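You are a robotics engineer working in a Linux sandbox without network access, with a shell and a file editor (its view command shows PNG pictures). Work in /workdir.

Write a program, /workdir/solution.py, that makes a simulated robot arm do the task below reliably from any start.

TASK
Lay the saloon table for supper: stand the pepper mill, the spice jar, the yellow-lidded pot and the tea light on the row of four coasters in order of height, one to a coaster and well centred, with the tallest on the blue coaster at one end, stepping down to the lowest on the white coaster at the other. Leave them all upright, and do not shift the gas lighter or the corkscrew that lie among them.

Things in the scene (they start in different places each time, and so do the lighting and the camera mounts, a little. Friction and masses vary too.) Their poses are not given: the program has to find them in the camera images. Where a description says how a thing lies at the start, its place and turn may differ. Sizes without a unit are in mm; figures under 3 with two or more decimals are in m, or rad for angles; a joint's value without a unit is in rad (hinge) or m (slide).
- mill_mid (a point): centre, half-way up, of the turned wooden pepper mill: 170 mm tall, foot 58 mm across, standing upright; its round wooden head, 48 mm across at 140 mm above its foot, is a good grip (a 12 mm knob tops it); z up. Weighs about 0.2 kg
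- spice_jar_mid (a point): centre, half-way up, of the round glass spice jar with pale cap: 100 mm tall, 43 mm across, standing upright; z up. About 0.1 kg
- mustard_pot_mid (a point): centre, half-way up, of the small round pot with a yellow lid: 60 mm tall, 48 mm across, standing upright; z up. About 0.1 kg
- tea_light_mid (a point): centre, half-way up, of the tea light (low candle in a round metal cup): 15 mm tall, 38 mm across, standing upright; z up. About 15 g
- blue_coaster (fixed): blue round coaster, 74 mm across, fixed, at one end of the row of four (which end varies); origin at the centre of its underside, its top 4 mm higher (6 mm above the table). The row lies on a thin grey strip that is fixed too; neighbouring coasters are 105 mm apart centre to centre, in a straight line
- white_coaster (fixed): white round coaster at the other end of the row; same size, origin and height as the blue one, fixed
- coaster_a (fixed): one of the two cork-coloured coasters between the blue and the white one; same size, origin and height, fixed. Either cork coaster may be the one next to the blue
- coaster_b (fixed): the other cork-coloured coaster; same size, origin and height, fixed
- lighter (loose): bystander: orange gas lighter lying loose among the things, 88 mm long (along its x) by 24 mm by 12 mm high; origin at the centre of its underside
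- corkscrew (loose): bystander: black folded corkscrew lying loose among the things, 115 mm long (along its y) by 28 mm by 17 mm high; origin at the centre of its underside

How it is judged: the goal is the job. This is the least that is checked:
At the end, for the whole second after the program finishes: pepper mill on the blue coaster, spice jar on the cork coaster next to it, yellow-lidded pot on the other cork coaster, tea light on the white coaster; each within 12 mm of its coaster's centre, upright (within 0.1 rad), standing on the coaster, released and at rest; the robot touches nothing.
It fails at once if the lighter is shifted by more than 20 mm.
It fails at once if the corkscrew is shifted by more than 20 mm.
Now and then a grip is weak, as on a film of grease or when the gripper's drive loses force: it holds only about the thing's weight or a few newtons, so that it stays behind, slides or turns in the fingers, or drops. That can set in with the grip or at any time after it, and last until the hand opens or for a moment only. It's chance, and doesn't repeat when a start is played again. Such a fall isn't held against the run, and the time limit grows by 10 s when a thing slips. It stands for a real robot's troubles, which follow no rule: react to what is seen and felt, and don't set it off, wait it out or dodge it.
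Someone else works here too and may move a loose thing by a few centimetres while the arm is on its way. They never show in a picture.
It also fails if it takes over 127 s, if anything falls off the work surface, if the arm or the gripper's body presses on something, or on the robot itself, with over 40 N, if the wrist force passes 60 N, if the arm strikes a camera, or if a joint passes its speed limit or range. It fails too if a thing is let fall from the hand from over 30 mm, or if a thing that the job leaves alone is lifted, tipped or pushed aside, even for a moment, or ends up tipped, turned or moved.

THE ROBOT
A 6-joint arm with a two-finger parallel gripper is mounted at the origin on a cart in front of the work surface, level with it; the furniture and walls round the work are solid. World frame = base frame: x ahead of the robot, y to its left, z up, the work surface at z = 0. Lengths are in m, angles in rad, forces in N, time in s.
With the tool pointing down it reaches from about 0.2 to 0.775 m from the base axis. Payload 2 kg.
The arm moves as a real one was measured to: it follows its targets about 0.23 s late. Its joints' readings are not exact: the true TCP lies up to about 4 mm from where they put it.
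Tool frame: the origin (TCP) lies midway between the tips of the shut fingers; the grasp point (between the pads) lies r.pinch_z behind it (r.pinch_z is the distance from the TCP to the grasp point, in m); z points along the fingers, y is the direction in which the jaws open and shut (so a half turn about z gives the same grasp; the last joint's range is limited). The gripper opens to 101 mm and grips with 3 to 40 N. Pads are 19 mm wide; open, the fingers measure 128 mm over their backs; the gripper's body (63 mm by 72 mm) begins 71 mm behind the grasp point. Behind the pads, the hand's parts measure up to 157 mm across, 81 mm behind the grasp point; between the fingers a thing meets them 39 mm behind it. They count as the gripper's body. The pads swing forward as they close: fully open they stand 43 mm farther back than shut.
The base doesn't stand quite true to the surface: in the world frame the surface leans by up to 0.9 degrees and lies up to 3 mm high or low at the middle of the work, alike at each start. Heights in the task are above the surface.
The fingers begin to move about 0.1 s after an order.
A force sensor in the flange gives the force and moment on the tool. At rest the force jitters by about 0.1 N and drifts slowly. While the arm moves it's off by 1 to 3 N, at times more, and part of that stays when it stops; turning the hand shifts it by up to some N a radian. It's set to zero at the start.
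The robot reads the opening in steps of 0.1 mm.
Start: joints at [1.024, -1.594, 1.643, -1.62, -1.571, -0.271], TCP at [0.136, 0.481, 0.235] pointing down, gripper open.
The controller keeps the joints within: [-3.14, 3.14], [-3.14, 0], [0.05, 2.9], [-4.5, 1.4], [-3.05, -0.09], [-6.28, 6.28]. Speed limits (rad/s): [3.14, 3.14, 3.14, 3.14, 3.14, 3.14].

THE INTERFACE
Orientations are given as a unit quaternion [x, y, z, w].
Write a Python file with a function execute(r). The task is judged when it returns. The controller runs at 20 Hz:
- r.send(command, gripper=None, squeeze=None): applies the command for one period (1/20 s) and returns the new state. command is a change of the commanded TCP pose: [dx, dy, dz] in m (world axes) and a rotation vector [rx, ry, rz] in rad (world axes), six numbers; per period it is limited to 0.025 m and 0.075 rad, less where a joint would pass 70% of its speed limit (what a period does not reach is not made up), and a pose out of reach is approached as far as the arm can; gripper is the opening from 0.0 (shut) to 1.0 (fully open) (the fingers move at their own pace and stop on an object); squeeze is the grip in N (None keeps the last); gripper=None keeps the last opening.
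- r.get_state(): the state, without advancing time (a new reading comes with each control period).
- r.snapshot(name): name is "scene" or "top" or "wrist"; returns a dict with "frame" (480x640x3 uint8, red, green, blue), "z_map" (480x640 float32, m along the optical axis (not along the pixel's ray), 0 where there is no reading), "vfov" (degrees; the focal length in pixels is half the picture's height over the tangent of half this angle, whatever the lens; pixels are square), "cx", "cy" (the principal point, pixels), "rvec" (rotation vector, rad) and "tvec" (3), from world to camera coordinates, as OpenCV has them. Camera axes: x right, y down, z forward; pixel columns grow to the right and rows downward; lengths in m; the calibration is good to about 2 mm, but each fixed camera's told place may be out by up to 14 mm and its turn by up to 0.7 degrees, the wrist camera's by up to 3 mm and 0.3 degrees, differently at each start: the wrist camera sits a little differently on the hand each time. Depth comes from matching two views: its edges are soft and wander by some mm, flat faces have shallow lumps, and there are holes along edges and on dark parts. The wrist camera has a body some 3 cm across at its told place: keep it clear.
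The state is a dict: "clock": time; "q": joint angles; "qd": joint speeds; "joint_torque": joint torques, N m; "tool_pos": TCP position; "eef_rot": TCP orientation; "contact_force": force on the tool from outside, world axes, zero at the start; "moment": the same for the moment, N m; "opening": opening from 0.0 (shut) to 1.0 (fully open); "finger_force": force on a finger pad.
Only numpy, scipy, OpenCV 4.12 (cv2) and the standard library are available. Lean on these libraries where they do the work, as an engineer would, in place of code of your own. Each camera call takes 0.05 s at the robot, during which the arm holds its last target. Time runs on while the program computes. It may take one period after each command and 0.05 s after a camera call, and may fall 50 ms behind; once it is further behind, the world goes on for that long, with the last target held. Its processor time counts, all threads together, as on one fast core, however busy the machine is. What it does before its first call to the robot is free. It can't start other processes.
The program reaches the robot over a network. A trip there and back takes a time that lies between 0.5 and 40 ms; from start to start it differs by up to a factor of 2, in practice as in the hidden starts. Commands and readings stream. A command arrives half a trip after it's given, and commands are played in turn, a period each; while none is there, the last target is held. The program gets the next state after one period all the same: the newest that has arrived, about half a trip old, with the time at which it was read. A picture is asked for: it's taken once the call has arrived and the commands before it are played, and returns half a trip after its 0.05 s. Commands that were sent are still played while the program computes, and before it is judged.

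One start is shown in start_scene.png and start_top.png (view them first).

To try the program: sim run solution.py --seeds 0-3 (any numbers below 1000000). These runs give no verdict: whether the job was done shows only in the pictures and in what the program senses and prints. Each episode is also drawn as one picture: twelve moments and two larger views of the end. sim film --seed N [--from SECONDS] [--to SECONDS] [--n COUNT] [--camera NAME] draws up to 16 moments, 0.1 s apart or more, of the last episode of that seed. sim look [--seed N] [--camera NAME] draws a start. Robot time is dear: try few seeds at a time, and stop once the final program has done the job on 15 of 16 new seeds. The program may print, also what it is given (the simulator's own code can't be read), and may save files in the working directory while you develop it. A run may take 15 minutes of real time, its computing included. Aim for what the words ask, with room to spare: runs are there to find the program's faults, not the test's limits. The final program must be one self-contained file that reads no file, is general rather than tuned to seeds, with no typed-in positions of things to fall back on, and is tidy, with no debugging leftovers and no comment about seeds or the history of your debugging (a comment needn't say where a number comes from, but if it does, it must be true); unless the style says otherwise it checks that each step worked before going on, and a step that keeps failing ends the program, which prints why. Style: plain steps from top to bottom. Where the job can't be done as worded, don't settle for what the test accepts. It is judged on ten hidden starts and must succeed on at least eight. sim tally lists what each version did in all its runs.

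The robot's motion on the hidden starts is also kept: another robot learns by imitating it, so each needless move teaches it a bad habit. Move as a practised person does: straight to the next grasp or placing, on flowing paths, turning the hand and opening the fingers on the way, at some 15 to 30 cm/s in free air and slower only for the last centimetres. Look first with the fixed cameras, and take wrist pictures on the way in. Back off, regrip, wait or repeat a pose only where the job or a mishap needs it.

View /workdir/start_scene.png

View /workdir/start_top.png

```bash
cd /workdir; ls -la; sim --help; sim run --help; sim look --help; sim film --help; python3 -c "import numpy, scipy, cv2; print(numpy.__version__, scipy.__version__, cv2.__version__)"; nproc
```

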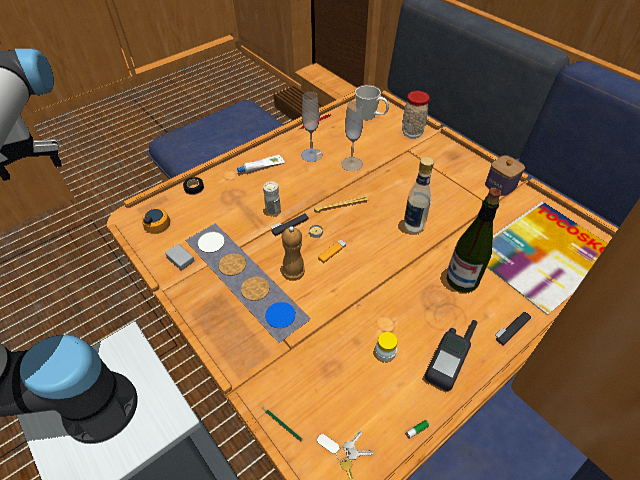

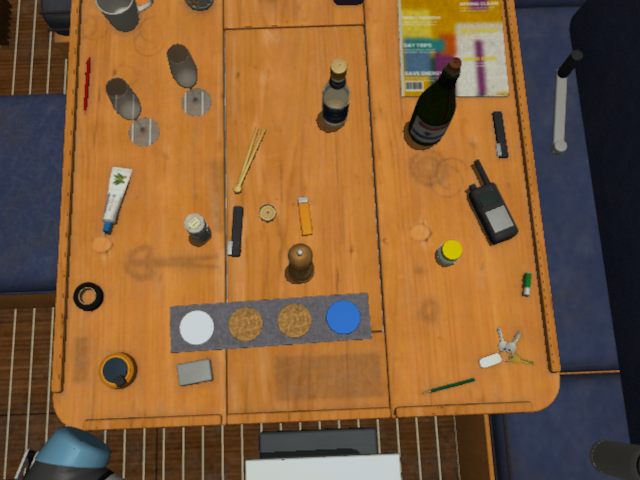

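```text
total 972
drwxr-xr-x  3 agent agent   4096 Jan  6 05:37 .
drwxr-xr-x 23 root  root    4096 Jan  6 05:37 ..
drwxr-xr-x  2 agent agent   4096 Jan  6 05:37 pics
-rw-r--r--  1 agent agent 586136 Jan  1  1970 start_scene.png
-rw-r--r--  1 agent agent 392974 Jan  1  1970 start_top.png
usage: sim [-h] {run,look,film,tally} ...

positional arguments:
  {run,look,film,tally}

options:
  -h, --help            show this help message and exit
usage: sim run [-h] [--seeds SEEDS] [--film] program

positional arguments:
  program

options:
  -h, --help     show this help message and exit
  --seeds SEEDS
  --film
usage: sim look [-h] [--seed SEED] [--camera CAMERA]

options:
  -h, --help       show this help message and exit
  --seed SEED
  --camera CAMERA
usage: sim film [-h] [--seed SEED] [--from START] [--to STOP] [--n N]
                [--camera CAMERA]

options:
  -h, --help       show this help message and exit
  --seed SEED
  --from START
  --to STOP
  --n N
  --camera CAMERA
2.3.5 1.16.1 4.12.0
4
```

```bash
cd /workdir; mkdir -p data; cat > grab.py <<'E'
import numpy as np, pickle, time, os
def execute(r):
    d={'state':r.get_state(),'pinch':r.pinch_z}
    for n in ('scene','top','wrist'):
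        d[n]=r.snapshot(n)
    k=len(os.listdir('/workdir/data'))
    pickle.dump(d,open(f'/workdir/data/s{k}.pkl','wb'))
    print(k,d['state'],r.pinch_z,[a for a in dir(r) if not a.startswith('_')])
    for n in ('scene','top','wrist'):
        print(n,{a:b for a,b in d[n].items() if a not in('frame','z_map')})
E
time sim run grab.py --seeds 0-1; ls data pics; sim look --seed 2; sim tally
```

```text
seed 0: ran (1.52 s)
  peaks (forces smoothed over 0.04 s; joint_speed as a share of its limit): {'wrist_N': 0.03, 'joint_speed': 0.0}
  printed:
    1 {'clock': 0.0, 'q': array([ 1.023696, -1.5939  ,  1.6434  , -1.6203  , -1.5708  , -0.271308]), 'qd': array([ 1.04249748e-03, -5.32869284e-04, -1.70158807e-03, -7.50362086e-04,
           -1.36659753e-03,  3.34926747e-06]), 'joint_torque': array([-1.96220450e-01, -2.09116584e+01, -2.25108748e+01, -2.45244959e+00,
           -2.14585779e-02,  1.90802816e-02]), 'tool_pos': array([0.13614825, 0.48109978, 0.23499387]), 'eef_rot': array([7.97593069e-01, 6.03195902e-01, 2.38290535e-06, 1.03343116e-06]), 'contact_force': array([0., 0., 0.]), 'moment': array([-5.97932999e-05, -8.41310832e-04,  5.08917672e-04]), 'finger_force': 0.0, 'opening': 1.0003174603174603} 0.015 ['Unreachable', 'get_state', 'pinch_z', 'send', 'snapshot']
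    scene {'vfov': 54.14030027925412, 'cx': 315.5650045501803, 'cy': 247.30187752548466, 'rvec': array([ 2.3013388 , -0.79321199,  0.25300383]), 'tvec': array([-0.44737695,  0.32197735,  1.01905521])}
    top {'vfov': 41.10329895668046, 'cx': 311.0895602982605, 'cy': 243.8262505988067, 'rvec': array([ 2.09093298, -2.13355312,  0.22632533]), 'tvec': array([0.04180373, 0.60204174, 1.29598108])}
    wrist {'vfov': 58.94272206720503, 'cx': 330.899397100818, 'cy': 237.27052992976695, 'rvec': array([-2.68395527,  0.3726984 ,  0.0824388 ]), 'tvec': array([-0.01576457,  0.36984895,  0.62061706])}
seed 1: ran (1.51 s)
  peaks (forces smoothed over 0.04 s; joint_speed as a share of its limit): {'wrist_N': 0.03, 'joint_speed': 0.0}
  printed:
    0 {'clock': 0.0, 'q': array([ 1.023696, -1.5939  ,  1.6434  , -1.6203  , -1.5708  , -0.271296]), 'qd': array([-2.78582854e-04,  3.98400215e-04, -1.41982441e-03, -3.47832729e-05,
            2.30955666e-03,  1.67024926e-03]), 'joint_torque': array([ -0.18588295, -20.97416922, -22.48728101,  -2.44537017,
             0.03121902,   0.04440433]), 'tool_pos': array([0.13614825, 0.48109978, 0.23499387]), 'eef_rot': array([7.97596688e-01, 6.03191117e-01, 2.38291155e-06, 1.03341686e-06]), 'contact_force': array([0., 0., 0.]), 'moment': array([0.00975127, 0.00650047, 0.00367439]), 'finger_force': 0.0, 'opening': 1.0003174603174603} 0.015 ['Unreachable', 'get_state', 'pinch_z', 'send', 'snapshot']
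    scene {'vfov': 54.14030027925412, 'cx': 315.5650045501803, 'cy': 247.30187752548466, 'rvec': array([ 2.30337996, -0.76910502,  0.28176709]), 'tvec': array([-0.47117728,  0.3384949 ,  0.98741949])}
    top {'vfov': 41.10329895668046, 'cx': 311.0895602982605, 'cy': 243.8262505988067, 'rvec': array([ 2.10490366, -2.14435746,  0.20178585]), 'tvec': array([0.0341545 , 0.55999827, 1.30086934])}
    wrist {'vfov': 58.94272206720503, 'cx': 330.899397100818, 'cy': 237.27052992976695, 'rvec': array([-2.68395546,  0.37269823,  0.0824387 ]), 'tvec': array([-0.01576031,  0.36984883,  0.62061957])}
2 run
data:
s0.pkl
s1.pkl

pics:
picture: /workdir/pics/look_1.png
version 1, grab.py: 2 runs, on seeds 0-1; peak wrist force 0 N, highest fall 0 mm, largest shift of a thing to be left alone 0 mm
The program as it stands hasn't run.

real	0m4.698s
user	0m0.019s
sys	0m0.007s
```

View /workdir/pics/look_1.png

```bash
cd /workdir; cat > v.py <<'E'
import pickle,numpy as np,cv2,sys
from scipy.spatial.transform import Rotation as R
d=pickle.load(open('data/s1.pkl','rb'))
rows=[]
for n in ('scene','top','wrist'):
    s=d[n];Rm=cv2.Rodrigues(s['rvec'])[0];C=-Rm.T@s['tvec'];print(n,C,Rm)
    f=240/np.tan(np.radians(s['vfov']/2));v,u=np.mgrid[:480,:640];z=s['z_map']
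    P=np.stack([(u-s['cx'])/f*z,(v-s['cy'])/f*z,z],-1)@Rm+C
    h=cv2.applyColorMap(np.clip((P[...,2]+.02)/.2*255,0,255).astype('u1'),cv2.COLORMAP_TURBO);h[z==0]=0
    rows.append(np.hstack([s['frame'][...,::-1],h]))
    if n=='wrist':
        T=R.from_quat(d['state']['eef_rot']).as_matrix();print('cam in tool',T.T@(C-d['state']['tool_pos']),T.T@Rm.T);print(T)
cv2.imwrite('o.png',np.vstack(rows))
E
python3 v.py
```

View /workdir/o.png

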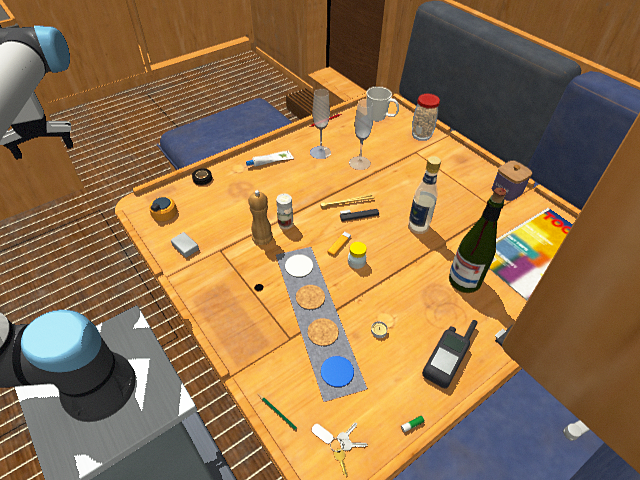

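```text
scene [ 0.12152805 -0.6358499   0.96084073] [[ 0.79531538 -0.60515819 -0.03545432]
 [-0.47286688 -0.58273315 -0.66092283]
 [ 0.37930246  0.54240727 -0.7496159 ]]
top [0.31960489 0.03738338 1.39291922] [[-0.02033212 -0.99979218  0.00148617]
 [-0.97785349  0.01957622 -0.20837304]
 [ 0.20830064 -0.00568992 -0.9780483 ]]
wrist [0.17783675 0.56998438 0.40705552] [[ 9.62159952e-01 -2.72485268e-01 -7.48777685e-05]
 [-2.47096818e-01 -8.72627750e-01  4.21264729e-01]
 [-1.14853773e-01 -4.05305549e-01 -9.06937717e-01]]
cam in tool [ 0.09687824  0.01590975 -0.17206133] [[-1.82773455e-04 -9.06936634e-01 -4.21267027e-01]
 [ 9.99999980e-01 -1.32315116e-04 -1.49007686e-04]
 [ 7.94005340e-05 -4.21267046e-01  9.06936640e-01]]
[[ 2.72309407e-01  9.62209742e-01  5.04790046e-06]
 [ 9.62209742e-01 -2.72309407e-01  1.22620242e-06]
 [ 2.55445470e-06  4.52323254e-06 -1.00000000e+00]]
```

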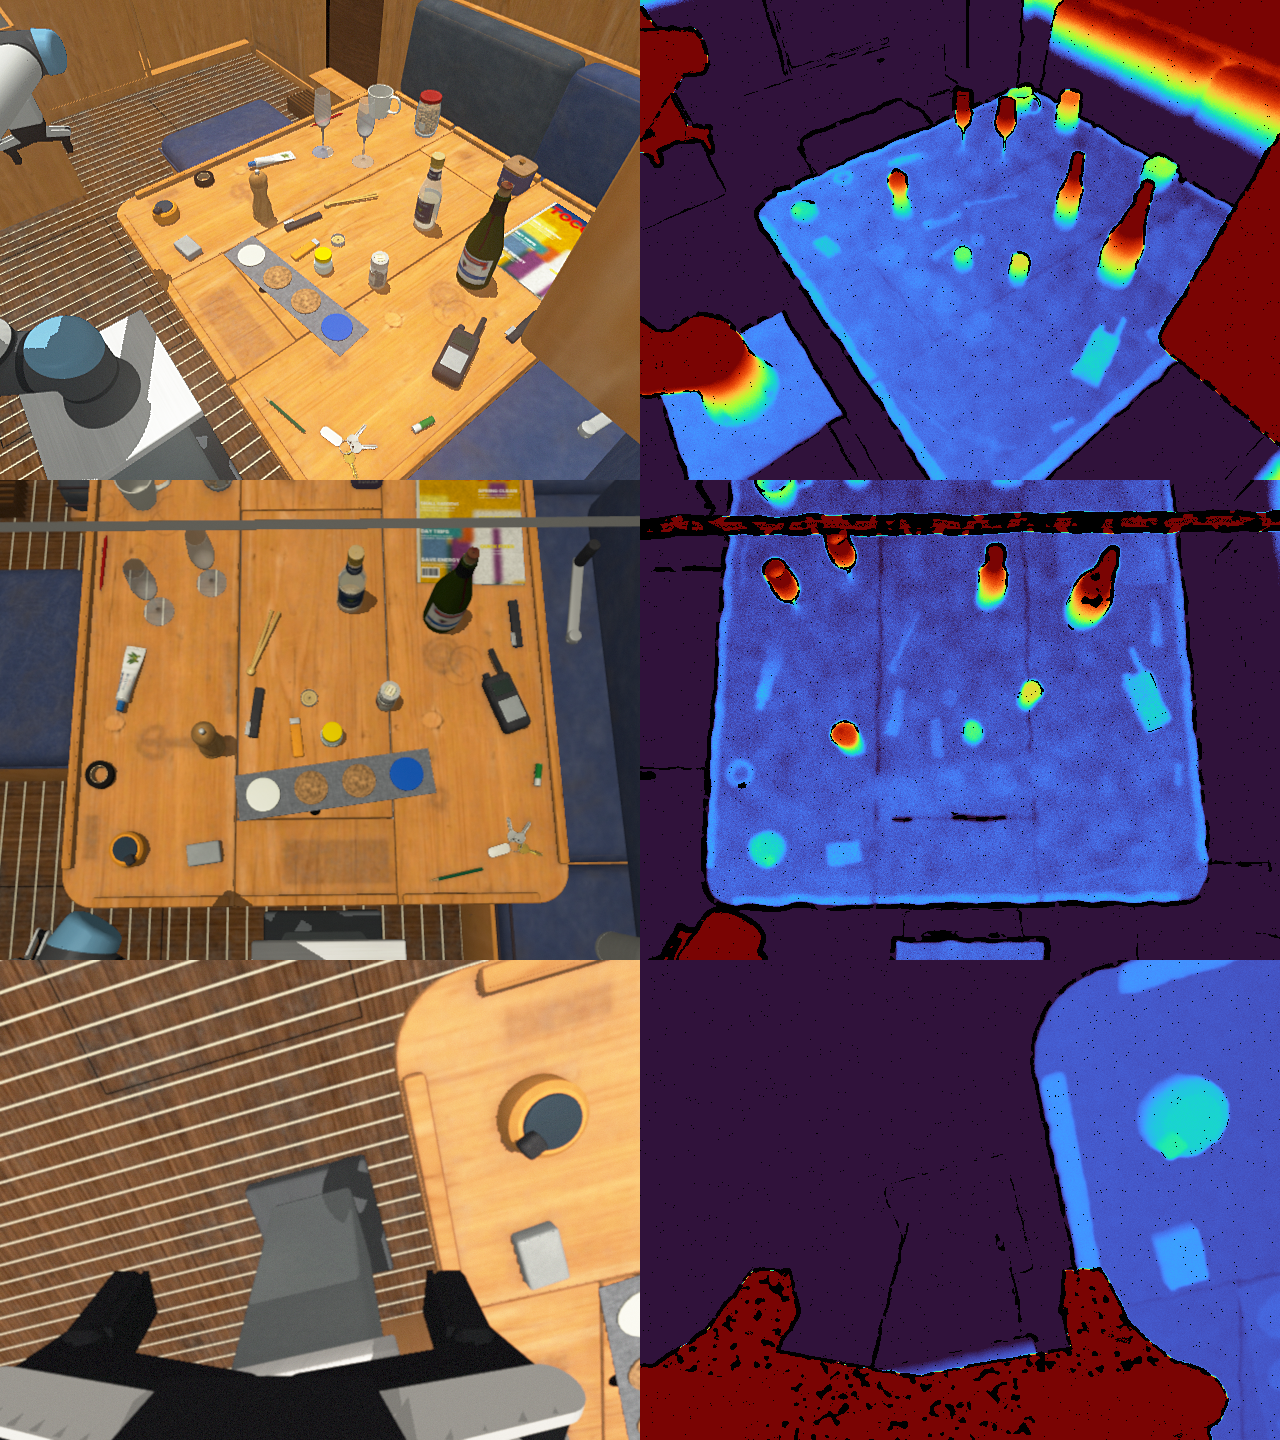

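```bash
cd /workdir; cat > grab.py <<'E'
import numpy as np, pickle, hashlib
def execute(r):
    d={'state':r.get_state(),'pinch':r.pinch_z}
    for n in ('scene','top','wrist'):
        d[n]=r.snapshot(n)
    k=hashlib.md5(d['top']['tvec'].tobytes()).hexdigest()[:6]
    pickle.dump(d,open(f'/workdir/data/h{k}.pkl','wb'))
    print(k)
E
sim run grab.py --seeds 2-13 > g.log; mv data/s1.pkl data/seed0.pkl; mv data/s0.pkl data/seed1.pkl
python3 - <<'E'
import re,os
t=open('g.log').read()
for s,h in re.findall(r'seed (\d+):.*?printed:\s+(\w+)',t,re.S): os.rename(f'data/h{h}.pkl',f'data/seed{s}.pkl')
import pickle,cv2,numpy as np
for n in('top','scene'):
    im=[pickle.load(open(f'data/seed{i}.pkl','rb'))[n]['frame'][...,::-1] for i in range(1,13)]
    cv2.imwrite(f'{n}s.png',np.vstack([np.hstack(im[i:i+3]) for i in range(0,12,3)]))
E
```

View /workdir/tops.png

View /workdir/scenes.png

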